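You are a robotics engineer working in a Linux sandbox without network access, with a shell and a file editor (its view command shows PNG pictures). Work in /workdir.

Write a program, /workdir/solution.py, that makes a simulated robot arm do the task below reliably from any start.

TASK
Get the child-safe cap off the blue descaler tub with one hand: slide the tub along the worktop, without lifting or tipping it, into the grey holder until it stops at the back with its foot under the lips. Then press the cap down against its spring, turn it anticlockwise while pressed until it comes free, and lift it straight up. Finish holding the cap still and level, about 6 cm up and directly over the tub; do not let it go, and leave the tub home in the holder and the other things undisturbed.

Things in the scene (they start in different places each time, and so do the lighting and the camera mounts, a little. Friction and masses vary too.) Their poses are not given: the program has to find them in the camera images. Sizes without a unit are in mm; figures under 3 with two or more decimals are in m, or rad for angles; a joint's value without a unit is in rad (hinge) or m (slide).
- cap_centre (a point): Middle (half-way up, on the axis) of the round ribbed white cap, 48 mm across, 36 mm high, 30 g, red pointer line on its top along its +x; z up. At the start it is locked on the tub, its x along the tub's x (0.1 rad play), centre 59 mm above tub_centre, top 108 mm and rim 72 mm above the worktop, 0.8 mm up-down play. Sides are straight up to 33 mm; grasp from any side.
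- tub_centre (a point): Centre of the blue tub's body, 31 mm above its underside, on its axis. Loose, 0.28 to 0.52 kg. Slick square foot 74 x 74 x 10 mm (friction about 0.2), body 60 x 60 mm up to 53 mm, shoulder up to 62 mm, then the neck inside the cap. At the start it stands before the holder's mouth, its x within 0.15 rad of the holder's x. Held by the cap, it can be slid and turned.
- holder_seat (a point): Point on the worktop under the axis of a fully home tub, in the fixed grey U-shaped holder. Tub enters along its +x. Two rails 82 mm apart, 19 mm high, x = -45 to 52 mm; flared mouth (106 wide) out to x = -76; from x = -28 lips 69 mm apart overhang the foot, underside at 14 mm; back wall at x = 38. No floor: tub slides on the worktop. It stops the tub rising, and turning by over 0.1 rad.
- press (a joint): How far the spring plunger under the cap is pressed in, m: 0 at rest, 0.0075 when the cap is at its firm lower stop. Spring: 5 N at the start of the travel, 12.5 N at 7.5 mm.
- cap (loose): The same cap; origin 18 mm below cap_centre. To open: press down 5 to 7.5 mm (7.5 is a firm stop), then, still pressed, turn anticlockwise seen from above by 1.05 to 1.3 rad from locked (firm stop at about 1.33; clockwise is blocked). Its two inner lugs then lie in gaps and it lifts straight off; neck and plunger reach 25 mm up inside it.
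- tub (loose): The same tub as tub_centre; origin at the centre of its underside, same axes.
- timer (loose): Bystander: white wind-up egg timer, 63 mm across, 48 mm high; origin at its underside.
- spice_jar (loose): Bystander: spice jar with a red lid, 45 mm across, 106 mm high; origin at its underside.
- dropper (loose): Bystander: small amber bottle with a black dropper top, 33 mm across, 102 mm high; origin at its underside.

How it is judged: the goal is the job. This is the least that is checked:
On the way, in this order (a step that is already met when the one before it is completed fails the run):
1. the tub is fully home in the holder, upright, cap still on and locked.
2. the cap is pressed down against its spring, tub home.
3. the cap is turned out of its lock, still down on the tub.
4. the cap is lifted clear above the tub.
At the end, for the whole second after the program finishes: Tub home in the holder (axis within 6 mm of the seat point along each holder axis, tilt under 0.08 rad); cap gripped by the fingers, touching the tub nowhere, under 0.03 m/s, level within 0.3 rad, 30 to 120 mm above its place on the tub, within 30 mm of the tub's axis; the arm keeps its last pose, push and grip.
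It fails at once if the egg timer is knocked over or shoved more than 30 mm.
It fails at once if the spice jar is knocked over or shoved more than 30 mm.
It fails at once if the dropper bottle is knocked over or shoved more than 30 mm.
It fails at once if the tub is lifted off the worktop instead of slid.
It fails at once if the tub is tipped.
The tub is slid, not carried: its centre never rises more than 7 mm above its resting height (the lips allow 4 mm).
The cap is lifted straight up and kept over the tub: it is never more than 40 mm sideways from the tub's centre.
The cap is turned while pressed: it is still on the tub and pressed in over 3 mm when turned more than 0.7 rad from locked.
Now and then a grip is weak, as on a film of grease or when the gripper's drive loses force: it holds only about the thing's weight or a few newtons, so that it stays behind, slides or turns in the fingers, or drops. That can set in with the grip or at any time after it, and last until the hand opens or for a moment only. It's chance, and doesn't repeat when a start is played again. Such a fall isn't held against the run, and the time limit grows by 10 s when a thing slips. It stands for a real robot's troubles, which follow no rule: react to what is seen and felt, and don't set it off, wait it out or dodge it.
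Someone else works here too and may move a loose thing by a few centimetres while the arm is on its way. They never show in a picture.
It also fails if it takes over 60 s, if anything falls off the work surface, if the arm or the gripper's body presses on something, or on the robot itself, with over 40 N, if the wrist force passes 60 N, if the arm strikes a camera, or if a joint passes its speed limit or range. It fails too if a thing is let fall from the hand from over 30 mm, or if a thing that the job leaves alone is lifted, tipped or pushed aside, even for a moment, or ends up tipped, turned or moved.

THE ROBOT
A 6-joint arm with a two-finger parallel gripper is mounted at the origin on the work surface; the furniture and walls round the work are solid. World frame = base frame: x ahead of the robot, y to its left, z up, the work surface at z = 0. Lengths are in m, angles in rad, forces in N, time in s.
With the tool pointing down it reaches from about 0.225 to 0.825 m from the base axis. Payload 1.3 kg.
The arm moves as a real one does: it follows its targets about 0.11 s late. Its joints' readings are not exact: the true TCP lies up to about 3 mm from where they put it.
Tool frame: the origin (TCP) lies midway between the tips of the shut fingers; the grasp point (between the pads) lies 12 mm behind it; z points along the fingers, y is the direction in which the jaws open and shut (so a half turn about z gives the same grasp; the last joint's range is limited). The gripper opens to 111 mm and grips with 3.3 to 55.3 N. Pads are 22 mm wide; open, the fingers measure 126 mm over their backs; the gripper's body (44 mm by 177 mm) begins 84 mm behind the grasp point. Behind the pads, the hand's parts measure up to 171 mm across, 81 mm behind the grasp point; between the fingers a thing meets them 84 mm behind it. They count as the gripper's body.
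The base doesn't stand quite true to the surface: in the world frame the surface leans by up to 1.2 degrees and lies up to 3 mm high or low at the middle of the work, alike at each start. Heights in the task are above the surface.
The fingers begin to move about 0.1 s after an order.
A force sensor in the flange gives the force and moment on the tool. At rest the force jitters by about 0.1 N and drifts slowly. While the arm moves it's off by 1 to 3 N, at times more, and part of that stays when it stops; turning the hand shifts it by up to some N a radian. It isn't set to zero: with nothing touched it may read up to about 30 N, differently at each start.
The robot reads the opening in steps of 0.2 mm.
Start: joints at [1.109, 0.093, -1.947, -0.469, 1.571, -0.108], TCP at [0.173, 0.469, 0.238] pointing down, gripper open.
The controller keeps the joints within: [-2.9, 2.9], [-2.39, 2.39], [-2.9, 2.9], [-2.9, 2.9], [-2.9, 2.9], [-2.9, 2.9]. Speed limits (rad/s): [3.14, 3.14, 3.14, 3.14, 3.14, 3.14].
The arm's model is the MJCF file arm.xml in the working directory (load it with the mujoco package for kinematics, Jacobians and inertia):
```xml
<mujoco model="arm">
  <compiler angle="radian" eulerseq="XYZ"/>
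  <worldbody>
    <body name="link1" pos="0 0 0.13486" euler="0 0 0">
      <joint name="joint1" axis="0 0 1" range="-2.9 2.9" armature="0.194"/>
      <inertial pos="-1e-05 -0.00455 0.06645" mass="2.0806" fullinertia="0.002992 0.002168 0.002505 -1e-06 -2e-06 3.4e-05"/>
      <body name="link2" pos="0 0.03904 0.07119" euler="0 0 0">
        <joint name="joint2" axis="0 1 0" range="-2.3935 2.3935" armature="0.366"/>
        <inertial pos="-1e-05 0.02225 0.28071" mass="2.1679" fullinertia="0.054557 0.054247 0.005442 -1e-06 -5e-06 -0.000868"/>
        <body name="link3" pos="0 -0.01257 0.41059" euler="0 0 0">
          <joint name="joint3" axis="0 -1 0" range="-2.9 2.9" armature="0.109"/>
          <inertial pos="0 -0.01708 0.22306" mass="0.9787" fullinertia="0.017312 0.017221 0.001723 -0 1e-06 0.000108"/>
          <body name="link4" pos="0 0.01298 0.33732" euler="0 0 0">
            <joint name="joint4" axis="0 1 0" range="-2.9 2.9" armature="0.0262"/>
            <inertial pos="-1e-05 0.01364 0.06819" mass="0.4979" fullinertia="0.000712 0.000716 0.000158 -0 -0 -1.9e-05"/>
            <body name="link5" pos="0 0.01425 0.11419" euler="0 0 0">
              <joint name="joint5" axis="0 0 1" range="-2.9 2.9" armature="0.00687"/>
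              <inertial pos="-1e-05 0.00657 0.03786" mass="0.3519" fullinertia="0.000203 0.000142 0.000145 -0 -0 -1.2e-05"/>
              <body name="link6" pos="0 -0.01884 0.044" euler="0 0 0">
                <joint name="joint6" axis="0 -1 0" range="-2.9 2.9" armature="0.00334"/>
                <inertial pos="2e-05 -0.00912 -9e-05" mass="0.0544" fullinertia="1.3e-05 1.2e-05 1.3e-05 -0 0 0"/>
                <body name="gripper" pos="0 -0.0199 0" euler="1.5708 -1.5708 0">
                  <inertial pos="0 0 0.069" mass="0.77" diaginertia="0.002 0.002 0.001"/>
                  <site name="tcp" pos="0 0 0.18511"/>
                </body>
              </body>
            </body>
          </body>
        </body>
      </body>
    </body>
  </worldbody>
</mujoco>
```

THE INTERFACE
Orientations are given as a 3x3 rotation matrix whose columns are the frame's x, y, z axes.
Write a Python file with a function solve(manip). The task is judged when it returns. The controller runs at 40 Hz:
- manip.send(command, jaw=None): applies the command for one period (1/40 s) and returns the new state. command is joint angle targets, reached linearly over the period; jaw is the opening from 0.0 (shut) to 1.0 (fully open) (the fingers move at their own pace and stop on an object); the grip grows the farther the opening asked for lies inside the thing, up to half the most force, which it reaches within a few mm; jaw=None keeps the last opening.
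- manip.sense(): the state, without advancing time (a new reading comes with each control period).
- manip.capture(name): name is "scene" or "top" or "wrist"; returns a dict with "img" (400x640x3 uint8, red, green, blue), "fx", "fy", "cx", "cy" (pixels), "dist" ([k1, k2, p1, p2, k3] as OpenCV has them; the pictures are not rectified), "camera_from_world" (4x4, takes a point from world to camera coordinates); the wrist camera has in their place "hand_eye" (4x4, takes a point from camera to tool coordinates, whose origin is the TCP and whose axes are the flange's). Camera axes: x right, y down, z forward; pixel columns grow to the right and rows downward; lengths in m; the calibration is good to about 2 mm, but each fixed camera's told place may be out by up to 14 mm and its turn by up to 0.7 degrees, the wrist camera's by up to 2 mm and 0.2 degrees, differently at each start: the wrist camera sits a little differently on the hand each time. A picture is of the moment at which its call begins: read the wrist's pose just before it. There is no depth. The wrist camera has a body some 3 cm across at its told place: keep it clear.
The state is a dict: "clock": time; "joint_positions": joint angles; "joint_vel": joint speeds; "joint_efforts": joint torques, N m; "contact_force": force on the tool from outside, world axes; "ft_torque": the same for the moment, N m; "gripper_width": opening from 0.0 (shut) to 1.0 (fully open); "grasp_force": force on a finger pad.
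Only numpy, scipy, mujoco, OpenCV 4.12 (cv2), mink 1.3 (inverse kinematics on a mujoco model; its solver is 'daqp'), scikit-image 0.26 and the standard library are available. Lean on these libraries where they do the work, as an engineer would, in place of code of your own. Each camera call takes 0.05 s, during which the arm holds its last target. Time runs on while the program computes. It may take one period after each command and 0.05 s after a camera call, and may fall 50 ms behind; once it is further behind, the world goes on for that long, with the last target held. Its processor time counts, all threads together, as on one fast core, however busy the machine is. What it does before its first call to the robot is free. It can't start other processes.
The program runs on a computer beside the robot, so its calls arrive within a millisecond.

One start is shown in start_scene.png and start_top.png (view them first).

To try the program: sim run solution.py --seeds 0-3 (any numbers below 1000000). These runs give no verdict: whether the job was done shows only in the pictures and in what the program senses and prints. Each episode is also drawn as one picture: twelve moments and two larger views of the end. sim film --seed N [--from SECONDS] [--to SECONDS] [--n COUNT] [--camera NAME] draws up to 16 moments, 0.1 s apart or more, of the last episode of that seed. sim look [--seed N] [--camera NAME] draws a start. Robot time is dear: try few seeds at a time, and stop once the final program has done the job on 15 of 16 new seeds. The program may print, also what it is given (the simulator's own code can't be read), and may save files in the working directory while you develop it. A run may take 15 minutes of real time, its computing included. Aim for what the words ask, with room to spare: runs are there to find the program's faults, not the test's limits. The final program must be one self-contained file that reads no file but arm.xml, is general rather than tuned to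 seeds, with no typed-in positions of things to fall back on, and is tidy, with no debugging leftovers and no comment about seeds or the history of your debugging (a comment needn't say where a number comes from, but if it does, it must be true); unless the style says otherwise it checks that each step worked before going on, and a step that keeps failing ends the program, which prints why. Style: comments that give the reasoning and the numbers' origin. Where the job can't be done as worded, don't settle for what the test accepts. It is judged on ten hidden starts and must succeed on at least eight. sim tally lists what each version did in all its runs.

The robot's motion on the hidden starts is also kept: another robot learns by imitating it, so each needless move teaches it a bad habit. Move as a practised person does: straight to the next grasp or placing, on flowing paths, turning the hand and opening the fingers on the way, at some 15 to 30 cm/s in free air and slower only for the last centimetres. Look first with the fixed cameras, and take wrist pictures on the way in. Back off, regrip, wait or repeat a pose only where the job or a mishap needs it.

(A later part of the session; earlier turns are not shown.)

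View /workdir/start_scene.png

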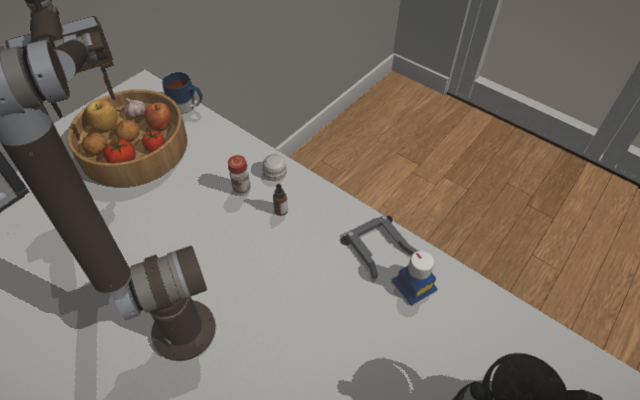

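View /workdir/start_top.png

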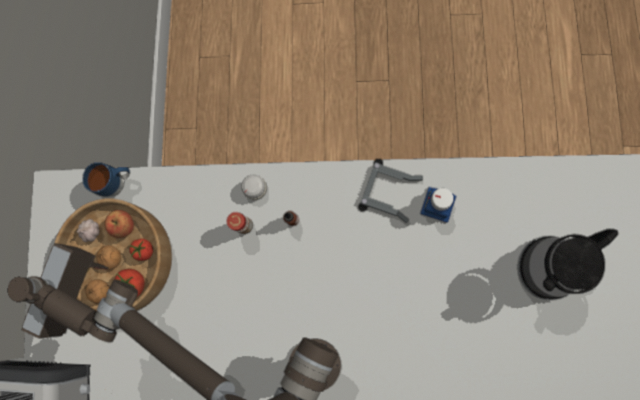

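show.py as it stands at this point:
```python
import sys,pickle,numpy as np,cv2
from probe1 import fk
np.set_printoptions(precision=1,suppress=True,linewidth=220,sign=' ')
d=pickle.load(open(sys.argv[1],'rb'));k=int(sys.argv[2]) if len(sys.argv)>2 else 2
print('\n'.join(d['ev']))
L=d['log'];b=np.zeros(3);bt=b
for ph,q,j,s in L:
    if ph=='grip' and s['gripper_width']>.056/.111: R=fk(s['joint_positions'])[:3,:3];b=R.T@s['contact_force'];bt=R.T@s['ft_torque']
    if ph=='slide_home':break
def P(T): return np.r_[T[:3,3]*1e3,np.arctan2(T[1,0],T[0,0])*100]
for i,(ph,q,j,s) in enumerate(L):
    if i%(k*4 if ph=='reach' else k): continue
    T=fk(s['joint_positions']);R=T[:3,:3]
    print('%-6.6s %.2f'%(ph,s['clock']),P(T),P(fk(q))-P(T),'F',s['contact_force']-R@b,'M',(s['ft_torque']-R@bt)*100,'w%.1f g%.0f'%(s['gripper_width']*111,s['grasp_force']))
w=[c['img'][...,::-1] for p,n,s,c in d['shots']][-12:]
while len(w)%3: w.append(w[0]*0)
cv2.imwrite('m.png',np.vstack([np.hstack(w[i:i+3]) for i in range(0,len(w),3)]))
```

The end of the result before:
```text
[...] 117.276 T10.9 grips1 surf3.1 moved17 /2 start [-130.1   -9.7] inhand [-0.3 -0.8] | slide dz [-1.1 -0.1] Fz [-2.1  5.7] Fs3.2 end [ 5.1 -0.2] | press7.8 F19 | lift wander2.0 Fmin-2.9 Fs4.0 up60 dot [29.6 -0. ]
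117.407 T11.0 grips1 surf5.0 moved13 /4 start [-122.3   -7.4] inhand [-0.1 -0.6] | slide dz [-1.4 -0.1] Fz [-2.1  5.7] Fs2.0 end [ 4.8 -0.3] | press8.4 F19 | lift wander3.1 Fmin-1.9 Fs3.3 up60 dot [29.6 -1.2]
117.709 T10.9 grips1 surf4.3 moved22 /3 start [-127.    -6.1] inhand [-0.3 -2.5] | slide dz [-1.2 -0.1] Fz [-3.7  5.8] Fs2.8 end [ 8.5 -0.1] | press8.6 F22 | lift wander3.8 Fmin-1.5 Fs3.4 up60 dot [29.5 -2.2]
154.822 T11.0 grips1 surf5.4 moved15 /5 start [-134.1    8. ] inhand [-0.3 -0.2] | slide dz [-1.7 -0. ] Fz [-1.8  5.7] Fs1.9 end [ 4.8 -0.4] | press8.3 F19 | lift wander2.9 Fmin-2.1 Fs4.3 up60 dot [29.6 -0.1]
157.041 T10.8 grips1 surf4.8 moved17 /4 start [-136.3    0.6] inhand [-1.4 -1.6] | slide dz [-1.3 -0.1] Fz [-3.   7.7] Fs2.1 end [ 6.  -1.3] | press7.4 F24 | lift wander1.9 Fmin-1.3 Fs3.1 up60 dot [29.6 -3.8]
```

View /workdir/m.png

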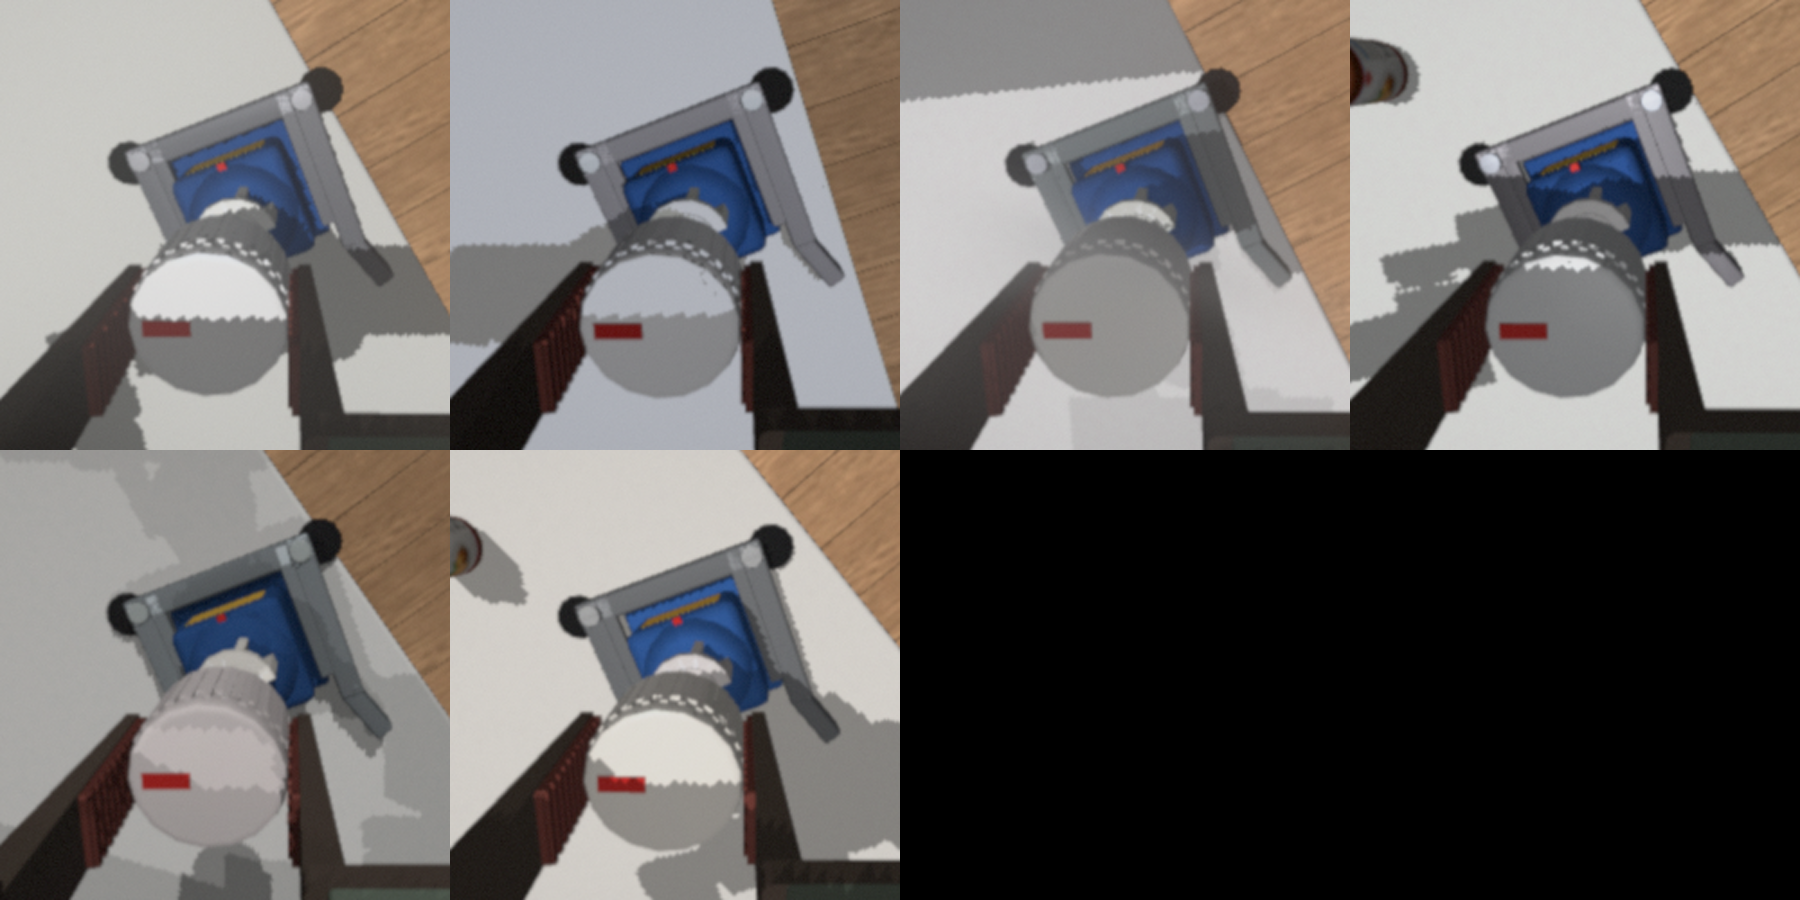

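```bash
cd /workdir; cat > fbase.txt <<'E'

_F={'on':False,'done':False,'t0':None}
_send=Rec.send
def FAULT(s,jaw):
    t=s.m.sense()['clock']
    if not _F['done'] and not _F['on'] and s.phase==PHASE:
        _F['t0']=_F['t0'] or t
        if t-_F['t0']>=DELAY: _F['on']=True;print('fault on',t)
    if _F['on'] and jaw>.5: _F['on']=False;_F['done']=True
    if _F['on'] and (not DROP or t-_F['t0']<DELAY+.4): return WIDTH/111
    return jaw
def _s(s,q,jaw=None):
    st=_send(s,q,jaw)
    if _F['on'] and SPOOF: st=dict(st,grasp_force=28.)
    return st
Rec.send=_s
_sense=Rec.sense
Rec.sense=lambda s: dict(_sense(s),grasp_force=28.) if _F['on'] and SPOOF else _sense(s)
E
mk(){ (echo; echo "PHASE,DELAY,WIDTH,SPOOF,DROP=$2"; cat fbase.txt) > f.txt; python mkdev.py f.txt; cp dev.py dev_$1.py; }
mk a "'slide_home',0.2,48.2,True,False"; mk b "'turn',0.55,48.2,False,False"; mk c "'lift',1.45,52,True,True"
cat > f.txt <<'E'

_st=Job.sight_tub;_n=[0]
def _late(self,view):
    _n[0]+=1
    if _n[0]<=2:
        c=view.centre.copy();view.centre=c+[.025,.025,0];r=_st(self,view);view.centre=c;return r
    return _st(self,view)
Job.sight_tub=_late
PHASE,DELAY,WIDTH,SPOOF,DROP='lift',0.3,48.6,True,True
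E
cat fbase.txt >> f.txt; python mkdev.py f.txt; cp dev.py dev_d.py
i=200; for k in a b c d; do sim run dev_$k.py --seeds $i | grep -v '1 run'; i=$((i+1)); done; python summ.py 4
```

View /workdir/m.png

```text
seed 200: ran (14.1 s)
  peaks (forces smoothed over 0.04 s; joint_speed as a share of its limit): {'wrist_N': 20.25, 'joint_speed': 0.53}
  printed:
    fault on 4.625
    Mishap at 7.0 s: the fingers slid down the cap.
    Done: the tub is home and the cap is held above it.
    data/r_1799219229.260.pkl
seed 200 drawn, picture: /workdir/pics/film_16_200.png
seed 201: ran (16.47 s)
  peaks (forces smoothed over 0.04 s; joint_speed as a share of its limit): {'wrist_N': 20.75, 'joint_speed': 0.52}
  printed:
    fault on 8.05
    Mishap at 8.2 s: the grip is weak.
    Mishap at 11.5 s: the cap did not turn with the fingers.
    Mishap at 13.8 s: the fingers are not on the cap.
    Stopped: the cap is no longer to be seen on the tub.
    data/r_1799219273.664.pkl
seed 201 drawn, picture: /workdir/pics/film_17_201.png
seed 202: ran (13.7 s)
  peaks (forces smoothed over 0.04 s; joint_speed as a share of its limit): {'wrist_N': 19.4, 'joint_speed': 0.53}
  printed:
    fault on 10.475
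    Mishap at 10.9 s: the cap has slipped in the fingers.
    Stopped: the cap is no longer to be seen on the tub.
    data/r_1799219324.966.pkl
seed 202 drawn, picture: /workdir/pics/film_18_202.png
seed 203: ran (18.0 s)
  peaks (forces smoothed over 0.04 s; joint_speed as a share of its limit): {'wrist_N': 20.3, 'joint_speed': 0.54}
  printed:
    Mishap at 6.7 s: the grip is weak.
    fault on 11.175
    Mishap at 12.8 s: the cap has slipped in the fingers.
    Done: the tub is home and the cap is held above it.
    data/r_1799219402.766.pkl
seed 203 drawn, picture: /workdir/pics/film_19_203.png
229.260 T12.8 grips2 surf4.0 moved14 /3 start [-128.3    1.3] inhand [-0.4  0. ] | slide dz [-3.8 -0. ] Fz [-2.4  3.4] Fs2.4 end [ 5.3 -0.9] | press7.5 F20 | lift wander2.3 Fmin-2.2 Fs3.4 up59 dot [29.2 -0.8]
273.664 T15.1 grips3 surf3.8 moved5 /4 start [-125.4    0.7] inhand [ 0.7 -0.2] | slide dz [-1.3 -0. ] Fz [-1.5  5.4] Fs2.4 end [ 5.6  0.6] dot [28.6 -3.3]
324.966 T12.3 grips1 surf4.1 moved17 /4 start [-130.8   -1.1] inhand [ 0.6  0.3] | slide dz [-1.3 -0. ] Fz [-2.4  4.4] Fs2.1 end [ 5.1  0.4] | press7.6 F19 | lift wander2.4 Fmin-2.8 Fs2.8 up60 dot [ 29.6   1.9]
402.766 T16.6 grips3 surf2.5 moved119 /109 start [-133.     9.6] inhand [-0.6 -0.6] | slide dz [-1.7  0. ] Fz [-1.5  7.6] Fs2.3 end [ 4.1  1.3] | press7.6 F21 | lift wander7.2 Fmin-2.2 Fs3.8 up58 dot [28.5 -0.3]
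```

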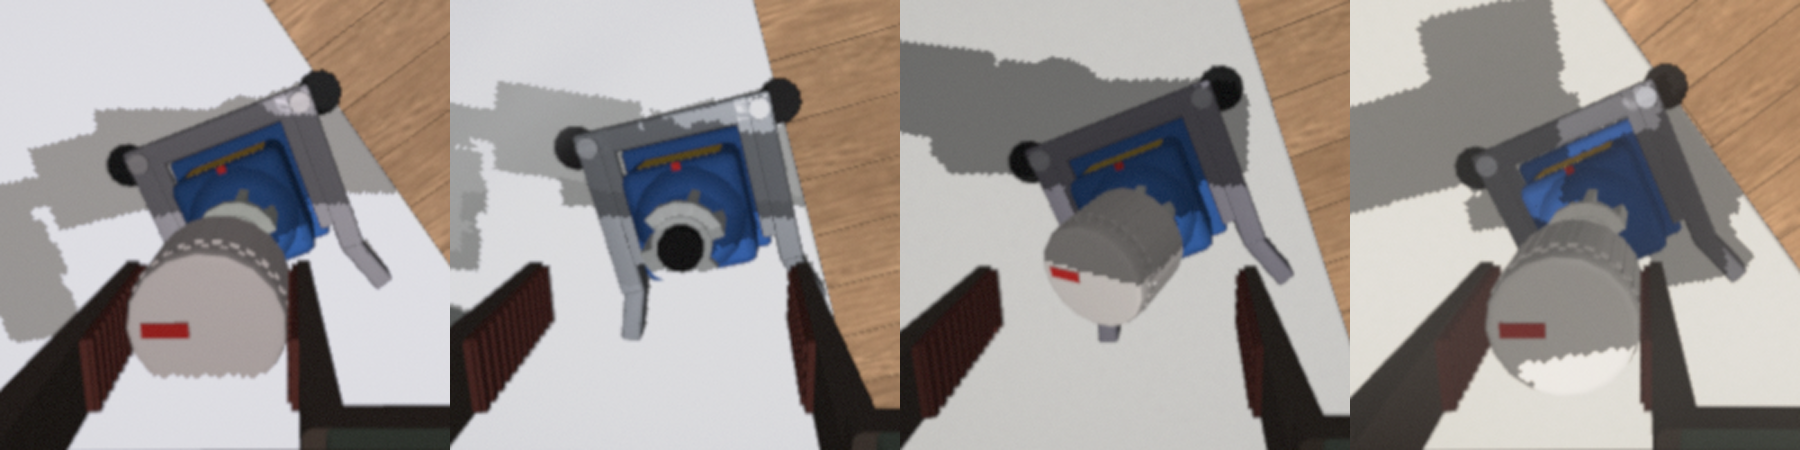

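```bash
cd /workdir; python show.py data/r_1799219402.766.pkl 2 | awk '$2>5.9 && $2<8.2 || /t=/'; cp m.png m3.png; python show.py data/r_1799219273.664.pkl 3 | awk '$2>7.9 || /t=/'; sim film --seed 201 --from 11 --to 13 --n 12
```

View /workdir/m.png

```text
survey t=0.00 cap [ 402.  -279.9  108.  1314. ] tubyaw 1314.0 holder [ 442.4 -151.8    0.  1341. ] inhand None
sight_tub t=2.27 cap [ 426.8 -275.7  108.  1290.7] tubyaw 1312.4 holder [ 442.4 -151.8    0.  1341. ] inhand None
sight_holder t=2.27 cap [ 426.8 -275.7  108.  1290.7] tubyaw 1312.4 holder [ 442.5 -170.7   -0.  1322.5] inhand None
sight_tub t=2.83 cap [ 427.  -273.2  110.5 1287.4] tubyaw 1308.2 holder [ 442.5 -170.7   -0.  1322.5] inhand None
sight_holder t=2.83 cap [ 427.  -273.2  110.5 1287.4] tubyaw 1308.2 holder [ 443.2 -172.4    2.5 1323.6] inhand None
sight_tub t=3.45 cap [ 402.1 -297.5  110.5 1286.5] tubyaw 1313.1 holder [ 443.2 -172.4    2.5 1323.6] inhand None
sight_holder t=4.70 cap [ 401.7 -297.8  110.5 1286.5] tubyaw 1313.1 holder [ 442.7 -172.4    2.5 1325.5] inhand [  -0.6   -0.6   25.9 1571.2]
grip t=4.70 cap [ 401.7 -297.8  110.5 1286.5] tubyaw 1313.1 holder [ 442.7 -172.4    2.5 1325.5] inhand [  -0.6   -0.6   25.9 1571.2]
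sight_tub t=7.33 cap [ 443.8 -168.4  110.5 1285.7] tubyaw 1325.7 holder [ 442.7 -172.4    2.5 1325.5] inhand None
sight_loose_cap t=7.33 cap [ 443.8 -168.4  110.5 1285.7] tubyaw 1325.7 holder [ 442.7 -172.4    2.5 1325.5] inhand None
sight_holder t=7.97 cap [ 443.6 -169.1  110.5 1290.6] tubyaw 1325.7 holder [ 444.3 -171.4    2.5 1318.1] inhand [   0.3   -1.    26.  1575.3]
grip t=7.97 cap [ 443.6 -169.1  110.5 1290.6] tubyaw 1325.7 holder [ 444.3 -171.4    2.5 1318.1] inhand [   0.3   -1.    26.  1575.3]
sight_loose_cap t=14.65 cap [ 445.6 -169.2  115.9 2496.5] tubyaw 1325.7 holder [ 444.3 -171.4    2.5 1318.1] inhand None
grip t=15.35 cap [ 446.9 -170.3  115.9 2495.1] tubyaw 1325.7 holder [ 444.3 -171.4    2.5 1318.1] inhand [   0.9   -2.4   27.5 1571. ]
slide_ 5.92 [ 434.9 -208.4   83.5  -27.2] [  2.5  12.2   2.1   0. ] F [ 0.2 -1.9  5. ] M [-36.6   9.1   1.6] w47.7 g28
slide_ 5.97 [ 436.  -202.7   83.7  -27.2] [  2.5  11.3   2.    0. ] F [-1.4 -0.6  4.4] M [-37.    6.8   1.4] w47.7 g28
slide_ 6.03 [ 437.1 -197.    83.8  -27.2] [ 2.6  9.9  2.  -0. ] F [-1.5 -0.2  3.6] M [-30.4   4.8  -0. ] w47.7 g28
slide_ 6.08 [ 438.  -191.6   83.8  -27.1] [ 2.7  8.4  2.2 -0.1] F [ 0.1  0.3  2.9] M [-25.9   8.4   0.7] w47.7 g28
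slide_ 6.12 [ 438.8 -186.8   83.7  -27.1] [ 2.7  7.   2.2 -0.1] F [-0.9 -0.8  2.3] M [-23.8   4.5   1.2] w47.7 g28
slide_ 6.17 [ 439.5 -182.6   83.7  -27.1] [ 2.6  5.6  2.2 -0.1] F [ 0.4 -0.4  1.6] M [-19.7   3.9   1. ] w47.7 g28
slide_ 6.22 [ 440.2 -179.    83.7  -27.1] [ 2.5  4.3  2.2 -0.1] F [-0.9 -0.3  0.7] M [-18.9   3.    2.8] w47.7 g28
slide_ 6.28 [ 440.9 -175.9   83.7  -27.1] [ 2.3  3.1  2.2 -0.1] F [-0.8  0.1  0.2] M [-14.9   1.3   1.8] w47.7 g28
slide_ 6.33 [ 441.4 -173.4   83.7  -27.1] [ 2.1  1.9  2.1 -0.1] F [-1.  -0.3 -1.1] M [-12.4   4.8   1.8] w47.7 g28
slide_ 6.38 [ 441.9 -171.6   83.8  -27.1] [ 1.8  0.8  1.9 -0.1] F [-0.2 -0.1 -0.2] M [-10.2   4.3  -0.2] w47.7 g28
slide_ 6.42 [ 442.5 -170.5   84.1  -27.1] [ 1.3  0.3  1.5 -0.1] F [-0.6 -0.8 -0.6] M [-11.2   7.5   1.7] w47.7 g28
slide_ 6.47 [ 442.9 -169.8   84.4  -27.1] [ 1.1  0.2  1.1 -0.1] F [-0.  -1.1 -1.3] M [-13.1   3.   -0.4] w47.7 g28
slide_ 6.53 [ 443.1 -169.3   84.4  -27.1] [ 1.   0.2  1.  -0.1] F [-0.4 -0.8 -1.1] M [-12.9   2.4   1.7] w47.7 g28
slide_ 6.58 [ 443.3 -168.9   84.4  -27.2] [ 1.   0.4  0.9 -0. ] F [-0.6 -0.7 -1.2] M [-12.1   3.6   2.7] w47.7 g28
slide_ 6.62 [ 443.5 -168.4   84.4  -27.2] [ 1.   0.5  0.7 -0. ] F [-0.8 -0.7 -1.2] M [-9.8  4.2  1.3] w47.7 g28
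slide_ 6.67 [ 443.7 -167.9   84.4  -27.2] [ 0.9  0.6  0.6  0. ] F [-0.8 -0.8 -1.3] M [-9.9  3.8  1.7] w47.7 g28
slide_ 6.72 [ 444.  -167.7   84.6  -27.2] [ 0.8  0.9  0.3  0. ] F [-0.9 -0.6 -0.4] M [-11.4   8.4   2.1] w47.9 g7
set_do 6.78 [ 444.6 -167.7   85.1  -27.2] [ 0.   0.8 -0.3  0. ] F [-0.7 -0.7 -0.2] M [-17.5   4.9   3.3] w47.9 g2
set_do 6.83 [ 444.7 -167.5   85.1  -27.2] [-0.4  0.3 -0.4  0. ] F [-0.7 -1.1 -0.2] M [-22.8   2.2   2.3] w47.9 g2
set_do 6.88 [ 444.7 -167.5   85.1  -27.2] [-0.7 -0.1 -0.5  0. ] F [-1.2 -1.  -0.4] M [-18.8   4.5   1. ] w47.9 g2
set_do 6.92 [ 444.8 -167.5   85.2  -27.2] [-0.8 -0.2 -0.6  0. ] F [-0.9 -1.1 -0.4] M [-22.2  -1.3   2.3] w47.7 g28
set_do 6.97 [ 444.7 -167.5   85.1  -27.2] [-0.8 -0.2 -0.5 -0. ] F [-0.7 -1.  -0.3] M [-22.8  -2.2   1.7] w47.7 g28
set_do 7.03 [ 444.7 -167.4   85.1  -27.1] [-0.7 -0.2 -0.5 -0.1] F [-0.6 -1.  -0. ] M [-24.7  -5.5   3.8] w47.7 g28
set_do 7.08 [ 444.7 -167.4   85.1  -26.9] [-0.7 -0.2 -0.5 -0.3] F [-0.5 -0.9 -0. ] M [-23.9  -6.1   4.1] w47.7 g28
set_do 7.12 [ 444.7 -167.4   85.1  -26.9] [-0.7 -0.2 -0.5 -0.3] F [-0.4 -1.1  0.1] M [-24.6  -6.4   3.2] w47.7 g28
set_do 7.17 [ 444.7 -166.5   84.9  -26.9] [-0.8 -1.2 -0.3 -0.3] F [-0.2  0.1  0.1] M [-1.3  0.2 -0.5] w51.1 g0
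set_do 7.22 [ 444.6 -165.7   84.5  -26.8] [-0.6 -1.9  0.1 -0.4] F [-0.3  0.1 -0.6] M [ 0.2  1.8  1.6] w57.5 g0
set_do 7.28 [ 444.7 -165.7   84.6  -26.8] [-0.8 -2.  -0.  -0.4] F [ 0.  -0.  -0.3] M [-0.5 -0.6  0.2] w64.8 g0
set_do 7.33 [ 444.5 -165.9   84.6  -26.8] [-0.6 -1.8  0.  -0.4] F [-0.1  0.3 -0.6] M [-1.1 -0.3  2. ] w72.6 g0
reach_ 7.42 [ 444.4 -166.3   84.6  -26.9] [-0.4 -1.4 -0.1 -0.4] F [-0.3  0.3 -0.4] M [-2.6  0.1  0.4] w79.1 g0
reach_ 7.47 [ 444.3 -166.3   84.5  -26.9] [-0.4 -1.6  0.  -0.7] F [-0.2  0.2 -0.7] M [ 0.8 -0.3  1.5] w79.6 g0
reach_ 7.53 [ 444.3 -166.4   84.6  -27.1] [-0.4 -1.8 -0.1 -1. ] F [-0.5  0.2 -0.4] M [-1.5 -1.7  0.6] w79.9 g0
reach_ 7.58 [ 444.3 -166.4   84.6  -27.4] [-0.4 -1.9 -0.1 -1.1] F [-0.6  0.1 -0.3] M [-1.6 -1.2  1.9] w79.9 g0
reach_ 7.62 [ 444.2 -166.6   84.6  -27.7] [-0.4 -1.8 -0.  -0.8] F [-0.2  0.5 -0.4] M [-1.7 -3.   1.1] w79.9 g0
grip   7.67 [ 444.  -167.1   84.6  -28. ] [-0.2 -1.2 -0.1 -0.5] F [-0.6  0.6  0.2] M [-2.4 -1.4  1.3] w79.9 g0
grip   7.72 [ 443.8 -167.5   84.6  -28.2] [ 0.  -0.9 -0.  -0.3] F [-0.8  0.7  0.3] M [-0.6 -1.9  2.6] w79.9 g0
grip   7.78 [ 443.7 -167.8   84.6  -28.3] [ 0.1 -0.6 -0.1 -0.2] F [-0.7  0.3  0.2] M [-0.9 -2.2  2. ] w76.5 g0
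grip   7.83 [ 443.7 -167.9   84.6  -28.4] [ 0.1 -0.4 -0.1 -0.1] F [-0.6  0.3 -0.1] M [-2.4 -1.4  2. ] w70.2 g0
grip   7.88 [ 443.6 -168.    84.6  -28.4] [ 0.2 -0.3 -0.  -0.1] F [-0.5  0.3 -0.1] M [ 0.1 -1.4  2.2] w62.9 g0
grip   7.92 [ 443.6 -168.2   84.6  -28.4] [ 0.2 -0.2 -0.1 -0.1] F [-0.5  0.5 -0.1] M [-1.2 -1.9  1.4] w55.0 g0
grip   7.97 [ 443.6 -168.1   84.6  -28.5] [ 0.2 -0.3 -0.  -0. ] F [-0.8  0.4 -0. ] M [ 0.3 -0.2  3.1] w47.7 g28
slide_ 8.07 [ 443.6 -168.1   84.6  -28.5] [ 0.3  0.1 -0.1 -0. ] F [-0.6  0.5  0.2] M [ 1.4  3.   2.8] w47.7 g28
slide_ 8.12 [ 443.6 -168.1   84.6  -28.5] [ 0.5  0.7 -0.2 -0. ] F [-0.6  0.3 -0. ] M [ 0.3  0.3  2.6] w47.7 g28
slide_ 8.18 [ 443.6 -168.1   84.6  -28.6] [ 0.7  1.3 -0.3  0. ] F [-0.6  0.2 -0.2] M [ 0.4  2.4  1.8] w47.7 g28
survey t=0.00 cap [ 444.7 -265.   108.  1534.2] tubyaw 1534.2 holder [ 446.5 -136.4    0.  1537.2] inhand None
sight_tub t=2.27 cap [ 443.4 -273.3  108.  1545.5] tubyaw 1547.0 holder [ 446.5 -136.4    0.  1537.2] inhand None
sight_holder t=2.27 cap [ 443.4 -273.3  108.  1545.5] tubyaw 1547.0 holder [ 450.7 -143.3    0.  1508.9] inhand None
sight_tub t=2.83 cap [ 443.5 -270.   111.5 1550.3] tubyaw 1539.5 holder [ 450.7 -143.3    0.  1508.9] inhand None
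sight_holder t=2.83 cap [ 443.5 -270.   111.5 1550.3] tubyaw 1539.5 holder [ 449.6 -144.1    3.5 1531.3] inhand None
sight_tub t=3.45 cap [ 443.7 -269.7  111.8 1544.5] tubyaw 1533.3 holder [ 449.6 -144.1    3.5 1531.3] inhand None
sight_holder t=4.40 cap [ 444.2 -270.6  111.8 1537.4] tubyaw 1533.3 holder [ 450.7 -145.4    3.8 1524.6] inhand [   0.7   -0.2   25.9 1564.4]
grip t=4.40 cap [ 444.2 -270.6  111.8 1537.4] tubyaw 1533.3 holder [ 450.7 -145.4    3.8 1524.6] inhand [   0.7   -0.2   25.9 1564.4]
sight_loose_cap t=8.78 cap [ 451.1 -140.2  111.4 2047. ] tubyaw 1533.3 holder [ 450.7 -145.4    3.8 1524.6] inhand None
grip t=9.50 cap [ 451.5 -140.4  111.4 2041.6] tubyaw 1533.3 holder [ 450.7 -145.4    3.8 1524.6] inhand [  -0.5   -1.5   26.2 1563.9]
sight_loose_cap t=12.12 cap [ 453.7 -142.   139.8 2872. ] tubyaw 1533.3 holder [ 450.7 -145.4    3.8 1524.6] inhand None
grip t=13.75 cap [ 453.7 -142.   139.8 2872. ] tubyaw 1533.3 holder [ 450.7 -145.4    3.8 1524.6] inhand None
sight_loose_cap t=14.38 cap [ 453.7 -142.   139.8 2872. ] tubyaw 1533.3 holder [ 450.7 -145.4    3.8 1524.6] inhand None
sight_loose_cap t=15.12 cap [ 453.7 -142.   139.8 2872. ] tubyaw 1533.3 holder [ 450.7 -145.4    3.8 1524.6] inhand None
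turn   7.92 [ 450.6 -140.2   77.4    8.8] [-11.2   0.7 -10.8  10.8] F [ 0.  -0.3 16.5] M [ 4.7 17.7 -6.4] w47.7 g28
turn   8.00 [ 450.5 -140.3   77.4   16.6] [-11.2   0.9 -10.8  13.6] F [-0.3 -1.1 16.4] M [ 5.3 26.5 -8.3] w47.7 g28
turn   8.07 [ 450.5 -140.4   77.4   26.2] [-11.2   1.  -10.9  15.8] F [ 0.9 -0.7 15.3] M [ 2.9 26.5 -8.3] w47.7 g28
turn   8.15 [ 450.5 -140.4   77.4   37.4] [-11.4   1.  -10.9  17.2] F [ 1.2 -0.3 16.3] M [ 2.4 20.4 -7.4] w47.7 g28
set_do 8.22 [ 449.2 -140.7   76.1   48.9] [-9.   1.2 -8.4  8.1] F [ 6.2 -4.3  8.6] M [-43.4 -52.8  -8.6] w48.2 g5
set_do 8.30 [ 448.7 -141.    75.8   53.3] [-1.5  0.9 -1.5 -7.2] F [ 5.8 -3.2  8.7] M [-60.5 -59.2  -7.6] w48.2 g4
set_do 8.38 [ 447.2 -140.7   73.9   49.9] [ 3.   0.3  3.3 -8.6] F [ 5.5 -3.5  2.9] M [-56.6 -27.   -4.8] w48.2 g2
set_do 8.45 [ 447.3 -139.9   73.5   43.8] [ 2.9 -0.5  3.7 -2.5] F [ 3.9 -2.3  1. ] M [-45.7 -14.3  -5. ] w48.2 g1
set_do 8.53 [ 447.6 -139.9   73.5   42.4] [ 2.7 -0.5  3.7 -1.1] F [ 3.4 -2.9  0.8] M [-40.8 -14.2  -1.6] w48.2 g1
set_do 8.60 [ 447.5 -139.4   73.5   42.3] [ 2.7 -1.1  3.7 -0.9] F [ 2.9 -1.9  0.6] M [-14.9   4.6  -2.9] w49.3 g0
set_do 8.68 [ 447.3 -137.3   73.    42. ] [ 2.9 -3.1  4.1 -0.7] F [ 2.2 -0.2 -1. ] M [ 2.2  5.6 -2.5] w58.1 g0
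set_do 8.75 [ 448.4 -137.4   74.2   41.9] [ 1.8 -3.   3.  -0.5] F [ 1.6 -0.3 -0.7] M [ 0.4  2.3 -3.8] w69.4 g0
reach_ 8.88 [ 449.3 -139.1   75.8   41.7] [ 1.  -1.3  1.6 -0.2] F [ 1.5 -0.4 -0.3] M [ 0.   2.8 -1.8] w79.1 g0
reach_ 8.95 [ 449.5 -139.4   76.3   41.7] [ 1.  -0.9  3.2  1.5] F [ 2.  -0.9 -0.8] M [-1.   4.3 -3.2] w79.8 g0
reach_ 9.03 [ 449.6 -139.7   78.    42.8] [ 1.3 -0.6  5.   3. ] F [ 2.5 -0.2 -1. ] M [-0.9  7.  -4.3] w79.9 g0
reach_ 9.10 [ 450.3 -140.1   81.3   44.8] [ 0.8 -0.1  3.9  2.6] F [ 2.3 -0.4 -1.5] M [-2.5  5.4 -3. ] w79.9 g0
grip   9.18 [ 451.1 -140.5   84.3   46.5] [ 0.   0.3  1.1  1.1] F [ 1.8 -0.3 -0.5] M [-1.1  4.7 -2.9] w79.9 g0
grip   9.25 [ 451.2 -140.6   85.4   47.2] [-0.1  0.4  0.1  0.4] F [ 2.2 -0.5 -0.2] M [-1.2  4.3 -2.3] w79.9 g0
grip   9.32 [ 450.9 -140.4   85.4   47.5] [ 0.2  0.2  0.1  0.1] F [ 2.3 -0.3 -0.6] M [-0.4  4.9 -3.1] w73.6 g0
grip   9.40 [ 450.9 -140.2   85.3   47.6] [ 0.2 -0.   0.1  0. ] F [ 2.7 -0.2 -0.5] M [-0.5  6.5 -2.8] w62.9 g0
grip   9.47 [ 450.9 -140.1   85.3   47.6] [ 0.2 -0.1  0.1 -0. ] F [ 2.6 -0.7 -0.6] M [ 3.1  9.9 -3.4] w51.1 g0
press  9.60 [ 451.3 -139.    85.2   47.8] [-0.3 -0.6 -0.1 -0.2] F [ 3.1 -0.4 -1. ] M [-1.8  1.8 -3.7] w47.5 g28
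press  9.68 [ 451.3 -139.    85.2   47.8] [-0.8  0.  -1.2 -0.2] F [ 3.2 -0.6 -1.3] M [-4.1 -3.9 -1.9] w47.5 g28
press  9.75 [ 451.3 -139.    85.2   47.8] [-1.6  0.4 -3.  -0.1] F [ 2.6 -0.7 -1.3] M [ 2.3 12.2 -2.3] w47.5 g28
press  9.82 [ 451.8 -138.8   85.4   47.9] [-3.1  0.6 -5.  -0.3] F [ 2.7 -0.6 -3.5] M [ 3.2 10.5 -0.6] w47.5 g28
press  9.90 [ 452.1 -138.7   85.4   47.8] [-4.2  0.8 -6.9 -0.2] F [ 2.9 -1.  -1.7] M [ 5.7 13.8 -3. ] w47.5 g28
press  9.97 [ 452.4 -139.1   84.9   47.7] [-5.4  1.5 -8.4 -0.1] F [ 1.8 -0.7  4.3] M [18.2 44.9 -5.5] w47.5 g28
press  10.05 [ 452.5 -139.2   84.3   47.8] [-6.7  1.9 -9.6 -0.2] F [ 0.9  0.5  9.3] M [26.2 64.4 -6.5] w47.5 g28
press  10.12 [ 452.5 -139.2   83.4   47.9] [-7.7  2.3 -9.9 -0.3] F [  1.6   0.1  10. ] M [16.4 43.4 -6.2] w47.5 g28
press  10.20 [ 452.5 -139.2   82.8   47.9] [ -8.4   2.5 -10.2  -0.3] F [ 2.6 -0.  10.6] M [11.6 29.7 -4.1] w47.5 g28
press  10.28 [ 452.6 -139.3   82.4   47.9] [ -9.    2.6 -10.7  -0.3] F [ 2.7 -0.2 11.2] M [ 6.4 17.6 -4.1] w47.5 g28
press  10.35 [ 452.6 -139.3   82.    47.9] [ -9.4   2.8 -11.2  -0.3] F [ 3.2 -0.5 11.8] M [ 1.3 10.6 -4.2] w47.5 g28
press  10.43 [ 452.6 -139.3   81.8   47.9] [ -9.9   2.9 -11.9  -0.3] F [  1.2   0.4  15.2] M [18.2 42.8 -4.7] w47.5 g28
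press  10.50 [ 452.7 -139.3   81.8   47.9] [-10.6   3.1 -12.8  -0.3] F [-0.8  1.1 18.2] M [32.3 79.4 -4. ] w47.5 g28
turn   10.57 [ 452.7 -139.4   81.8   47.9] [-11.4   3.4 -13.1  -0.2] F [-1.6  1.9 19.9] M [40.3 99.3 -5.7] w47.5 g28
turn   10.65 [ 452.7 -139.4   81.9   48.3] [-12.2   3.7 -13.2   0.7] F [  0.3   0.1  17.3] M [ 4.4 71.7 -8.5] w47.5 g28
turn   10.72 [ 452.7 -139.4   81.9   48.1] [-12.7   3.8 -13.3   4.4] F [  1.6   0.4  16.5] M [14.5 40.6 -4.8] w47.5 g28
turn   10.80 [ 452.7 -139.3   81.9   50.8] [-13.    3.7 -13.3   7.9] F [  3.1   0.1  15.7] M [ 8.2 22.5 -9. ] w47.5 g28
turn   10.88 [ 452.7 -139.2   81.9   55.9] [-13.    3.6 -13.3  11.1] F [ 2.5 -0.2 16.5] M [  7.8  23.4 -10.1] w47.5 g28
turn   10.95 [ 452.6 -139.1   81.9   63.3] [-13.    3.5 -13.3  13.7] F [  2.    0.5  17.7] M [ 12.8  33.3 -11.4] w47.5 g28
turn   11.03 [ 452.6 -138.8   81.9   72.3] [-13.2   3.2 -13.2  15.1] F [  1.9   0.9  18.7] M [ 15.6  42.7 -11.7] w47.5 g28
turn   11.10 [ 452.6 -138.6   81.9   82.3] [-13.5   3.  -13.2  15.1] F [  2.3   0.7  18.8] M [ 14.1  47.9 -11. ] w47.5 g28
turn   11.18 [ 452.6 -138.4   81.9   92.2] [-13.7   2.9 -13.2  13.6] F [  3.9   1.4  18.3] M [ 14.2  48.9 -12.4] w47.5 g28
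turn   11.25 [ 452.5 -138.2   81.9  101. ] [-14.    2.7 -13.2  10.8] F [  4.    2.3  18.8] M [ 13.1  47.9 -13.4] w47.5 g28
turn   11.32 [ 452.4 -138.1   81.9  108. ] [-14.1   2.7 -13.2   7.4] F [  2.9   1.4  20.4] M [  5.   56.2 -15.1] w47.5 g28
turn   11.40 [ 452.3 -138.1   81.9  112.6] [-14.4   2.7 -13.2   4.1] F [  3.7   2.6  20.7] M [  1.8  55.4 -13.1] w47.5 g28
turn   11.47 [ 452.2 -138.1   81.9  115. ] [-14.6   2.6 -13.2   1.8] F [  4.6   2.8  20.8] M [  0.   54.3 -13.8] w47.5 g28
set_do 11.60 [ 452.2 -138.1   81.9  116.1] [-10.6   1.9  -9.6   0.2] F [  3.9   2.6  20.7] M [  4.2  56.6 -14.4] w47.5 g28
set_do 11.68 [ 452.1 -138.1   81.9  115.9] [-1.4  0.2 -1.4 -0.7] F [  5.2   1.7  16.4] M [ -5.9  31.9 -11. ] w47.5 g28
set_do 11.75 [ 452.  -138.1   81.9  114.9] [ 0.2 -0.  -0.1  0.1] F [  3.3   2.1  11.9] M [12.  79.9 -8.8] w47.5 g28
set_do 11.82 [ 452.8 -138.3   82.8  114.4] [-0.6  0.2 -0.9  0.6] F [  2.1   2.8  10.9] M [13.2 81.7 -7.4] w47.5 g28
set_do 11.90 [ 453.5 -138.5   83.3  114.2] [-1.3  0.4 -1.4  0.8] F [  2.5   2.5  10.2] M [12.5 78.1 -7.7] w47.5 g28
set_do 11.97 [ 452.3 -137.    81.1  114.1] [-0.1 -1.1  0.8  0.8] F [ 6.2  0.7 -0.2] M [-7.6  8.8 -7.8] w51.0 g0
set_do 12.05 [ 453.  -136.    81.6  114.3] [-0.8 -2.1  0.3  0.7] F [ 7.7  2.4 -0.4] M [-10.5   2.2  -7.4] w61.1 g0
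set_do 12.12 [ 452.  -135.6   80.5  114.5] [ 0.3 -2.5  1.4  0.4] F [ 6.4  2.4 -1.8] M [-6.9 15.7 -8.3] w72.6 g0
reach_ 12.25 [ 452.  -136.1   80.9  114.9] [ 0.2 -2.1  1.6  0.4] F [ 5.8  1.3 -1.3] M [-3.5 18.  -6.9] w79.5 g0
reach_ 12.32 [ 452.  -136.2   81.   115.3] [ 0.4 -2.3  4.5  1.4] F [ 6.2  1.7  0.5] M [-7.8 11.7 -6.9] w79.9 g0
reach_ 12.40 [ 450.9 -135.9   81.8  116.5] [ 1.8 -3.4  9.7  3.1] F [ 6.2  1.9 -1.1] M [-4.9 14.3 -7.9] w79.9 g0
reach_ 12.47 [ 451.2 -136.9   86.8  118.7] [ 1.8 -3.3 12.3  4.4] F [ 5.1  0.4 -1.2] M [-2.8 12.6 -6.1] w79.9 g0
reach_ 12.55 [ 452.  -138.3   94.1  121.8] [ 1.3 -2.9 12.3  4.8] F [ 5.4  0.9 -0.7] M [-4.2 11.2 -7.9] w79.9 g0
reach_ 12.62 [ 452.6 -139.4  101.4  125. ] [ 1.  -2.3 10.1  4. ] F [ 5.5  2.6  0. ] M [-7.4 13.7 -8.3] w79.9 g0
reach_ 12.70 [ 453.1 -140.4  107.6  127.7] [ 0.5 -1.7  6.1  2.4] F [ 5.6  1.7 -0.7] M [-7.3 13.7 -6. ] w79.9 g0
grip   12.78 [ 453.4 -140.9  111.1  129.2] [ 0.3 -1.2  2.7  0.9] F [ 5.9  1.8 -0.7] M [-7.  14.9 -6.1] w79.9 g0
grip   12.85 [ 453.3 -141.1  112.3  129.8] [ 0.4 -0.9  1.5  0.3] F [ 5.5  2.3 -0.9] M [-6.1 14.  -6.9] w79.9 g0
grip   12.93 [ 453.1 -141.3  112.7  130. ] [ 0.5 -0.7  1.1  0.1] F [ 5.9  1.5 -1.1] M [-4.8 13.2 -5.2] w73.6 g0
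grip   13.00 [ 453.2 -141.5  112.9  130.1] [ 0.4 -0.5  0.9  0. ] F [ 6.2  1.7 -0.7] M [-7.  14.6 -6.9] w62.9 g0
grip   13.07 [ 453.3 -141.7  113.2  130.1] [ 0.3 -0.3  0.6  0. ] F [ 6.   1.8 -0.8] M [-5.7 14.6 -7.8] w51.1 g0
grip   13.15 [ 453.4 -141.8  113.4  130.1] [ 0.2 -0.2  0.4  0. ] F [ 6.3  1.8 -0.8] M [-5.3 13.7 -7.5] w39.2 g0
grip   13.22 [ 453.5 -141.9  113.5  130.1] [ 0.2 -0.1  0.3  0. ] F [ 6.2  1.8 -1.2] M [-5.2 15.  -7.6] w31.9 g0
grip   13.30 [ 453.6 -142.   113.6  130.1] [ 0.1 -0.1  0.2  0. ] F [ 6.2  1.8 -0.9] M [-6.2 14.9 -7.1] w30.4 g0
grip   13.38 [ 453.6 -142.   113.7  130.1] [ 0.1 -0.   0.1  0. ] F [ 6.2  1.8 -0.8] M [-7.  14.  -6.1] w30.1 g0
grip   13.45 [ 453.6 -142.   113.7  130.1] [ 0.1 -0.   0.1  0. ] F [ 6.2  1.7 -0.8] M [-6.1 15.7 -6.8] w30.0 g0
grip   13.53 [ 453.6 -142.   113.8  130.1] [ 0. -0.  0.  0.] F [ 6.1  1.7 -0.8] M [-4.1 14.  -6.1] w30.0 g0
grip   13.60 [ 453.6 -142.   113.8  130.1] [ 0.  0.  0.  0.] F [ 6.1  1.9 -0.7] M [-4.9 13.9 -7.1] w30.0 g0
grip   13.68 [ 453.7 -142.   113.8  130.1] [ 0.  0.  0.  0.] F [ 6.   1.5 -0.5] M [-5.1 14.4 -6.5] w30.0 g0
grip   13.75 [ 453.7 -142.   113.8  130.1] [ 0.  0.  0.  0.] F [ 6.1  1.5 -0.7] M [-6.5 14.8 -6.8] w30.0 g0
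set_do 13.82 [ 453.7 -142.   113.8  130.1] [ 0.  0.  0.  0.] F [ 6.1  1.8 -0.7] M [-4.2 14.4 -8. ] w30.0 g0
set_do 13.90 [ 453.7 -142.   113.8  130.1] [ 0.  0. -0.  0.] F [ 6.2  1.5 -0.8] M [-5.3 15.  -6.7] w30.0 g0
set_do 13.97 [ 453.7 -142.1  113.8  130.1] [-0.  0. -0.  0.] F [ 6.   1.5 -0.7] M [-6.2 15.8 -6.4] w30.0 g0
set_do 14.05 [ 453.7 -142.1  113.8  130.1] [ 0.  0. -0.  0.] F [ 6.   1.7 -0.5] M [-5.  14.6 -5.9] w30.0 g0
set_do 14.12 [ 453.7 -142.1  113.8  130.1] [ 0.  0. -0.  0.] F [ 6.1  1.7 -0.6] M [-5.3 14.9 -6.5] w36.5 g0
set_do 14.20 [ 453.7 -142.1  113.8  130.1] [ 0.  0. -0.  0.] F [ 6.1  1.7 -0.7] M [-5.7 15.4 -5.9] w47.2 g0
set_do 14.28 [ 453.7 -142.1  113.8  130.1] [ 0.  0. -0.  0.] F [ 6.3  1.6 -0.7] M [-5.  12.6 -6.4] w58.9 g0
set_do 14.35 [ 453.7 -142.1  113.8  130.1] [ 0.  0. -0.  0.] F [ 6.2  1.5 -0.6] M [-5.3 14.4 -6. ] w70.8 g0
reach_ 14.47 [ 453.7 -142.1  113.8  130.1] [ 0.   0.   0.1  0. ] F [ 6.2  1.6 -0.7] M [-6.5 14.2 -7.7] w79.3 g0
reach_ 14.55 [ 453.6 -142.   113.8  130.1] [ 0.1 -0.   1.8  0. ] F [ 6.2  1.6 -0.8] M [-4.2 14.1 -6.5] w79.8 g0
reach_ 14.62 [ 453.2 -141.9  114.7  130.1] [ 0.5 -0.1  5.   0. ] F [ 6.2  2.3 -0.9] M [-5.8 13.6 -6.5] w79.9 g0
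reach_ 14.70 [ 453.3 -142.   118.   130.1] [ 0.4 -0.   7.7  0. ] F [ 5.6  2.5 -1.7] M [-7.5 12.1 -5.6] w79.9 g0
reach_ 14.78 [ 453.4 -142.2  123.3  130.1] [ 0.3  0.2  8.8  0.1] F [ 5.6  2.9 -0.6] M [-5.7 15.9 -5.5] w79.9 g0
reach_ 14.85 [ 453.7 -142.4  129.7  130. ] [-0.   0.4  7.9  0.1] F [ 5.   2.7  0.1] M [-8.9 14.5 -8.5] w79.9 g0
reach_ 14.93 [ 454.  -142.5  135.7  130. ] [-0.3  0.5  5.1  0.1] F [ 5.2  2.7 -0.6] M [-7.1 13.6 -5.9] w79.9 g0
reach_ 15.00 [ 454.1 -142.5  139.9  130. ] [-0.4  0.5  1.9  0.1] F [ 5.5  2.2  0.1] M [-5.9 12.7 -6.9] w79.9 g0
reach_ 15.07 [ 453.9 -142.5  141.6  130. ] [-0.2  0.5  0.2  0.1] F [ 5.9  2.2 -0.7] M [-7.1 14.2 -6.9] w79.9 g0
picture: /workdir/pics/part_0_201.png
```

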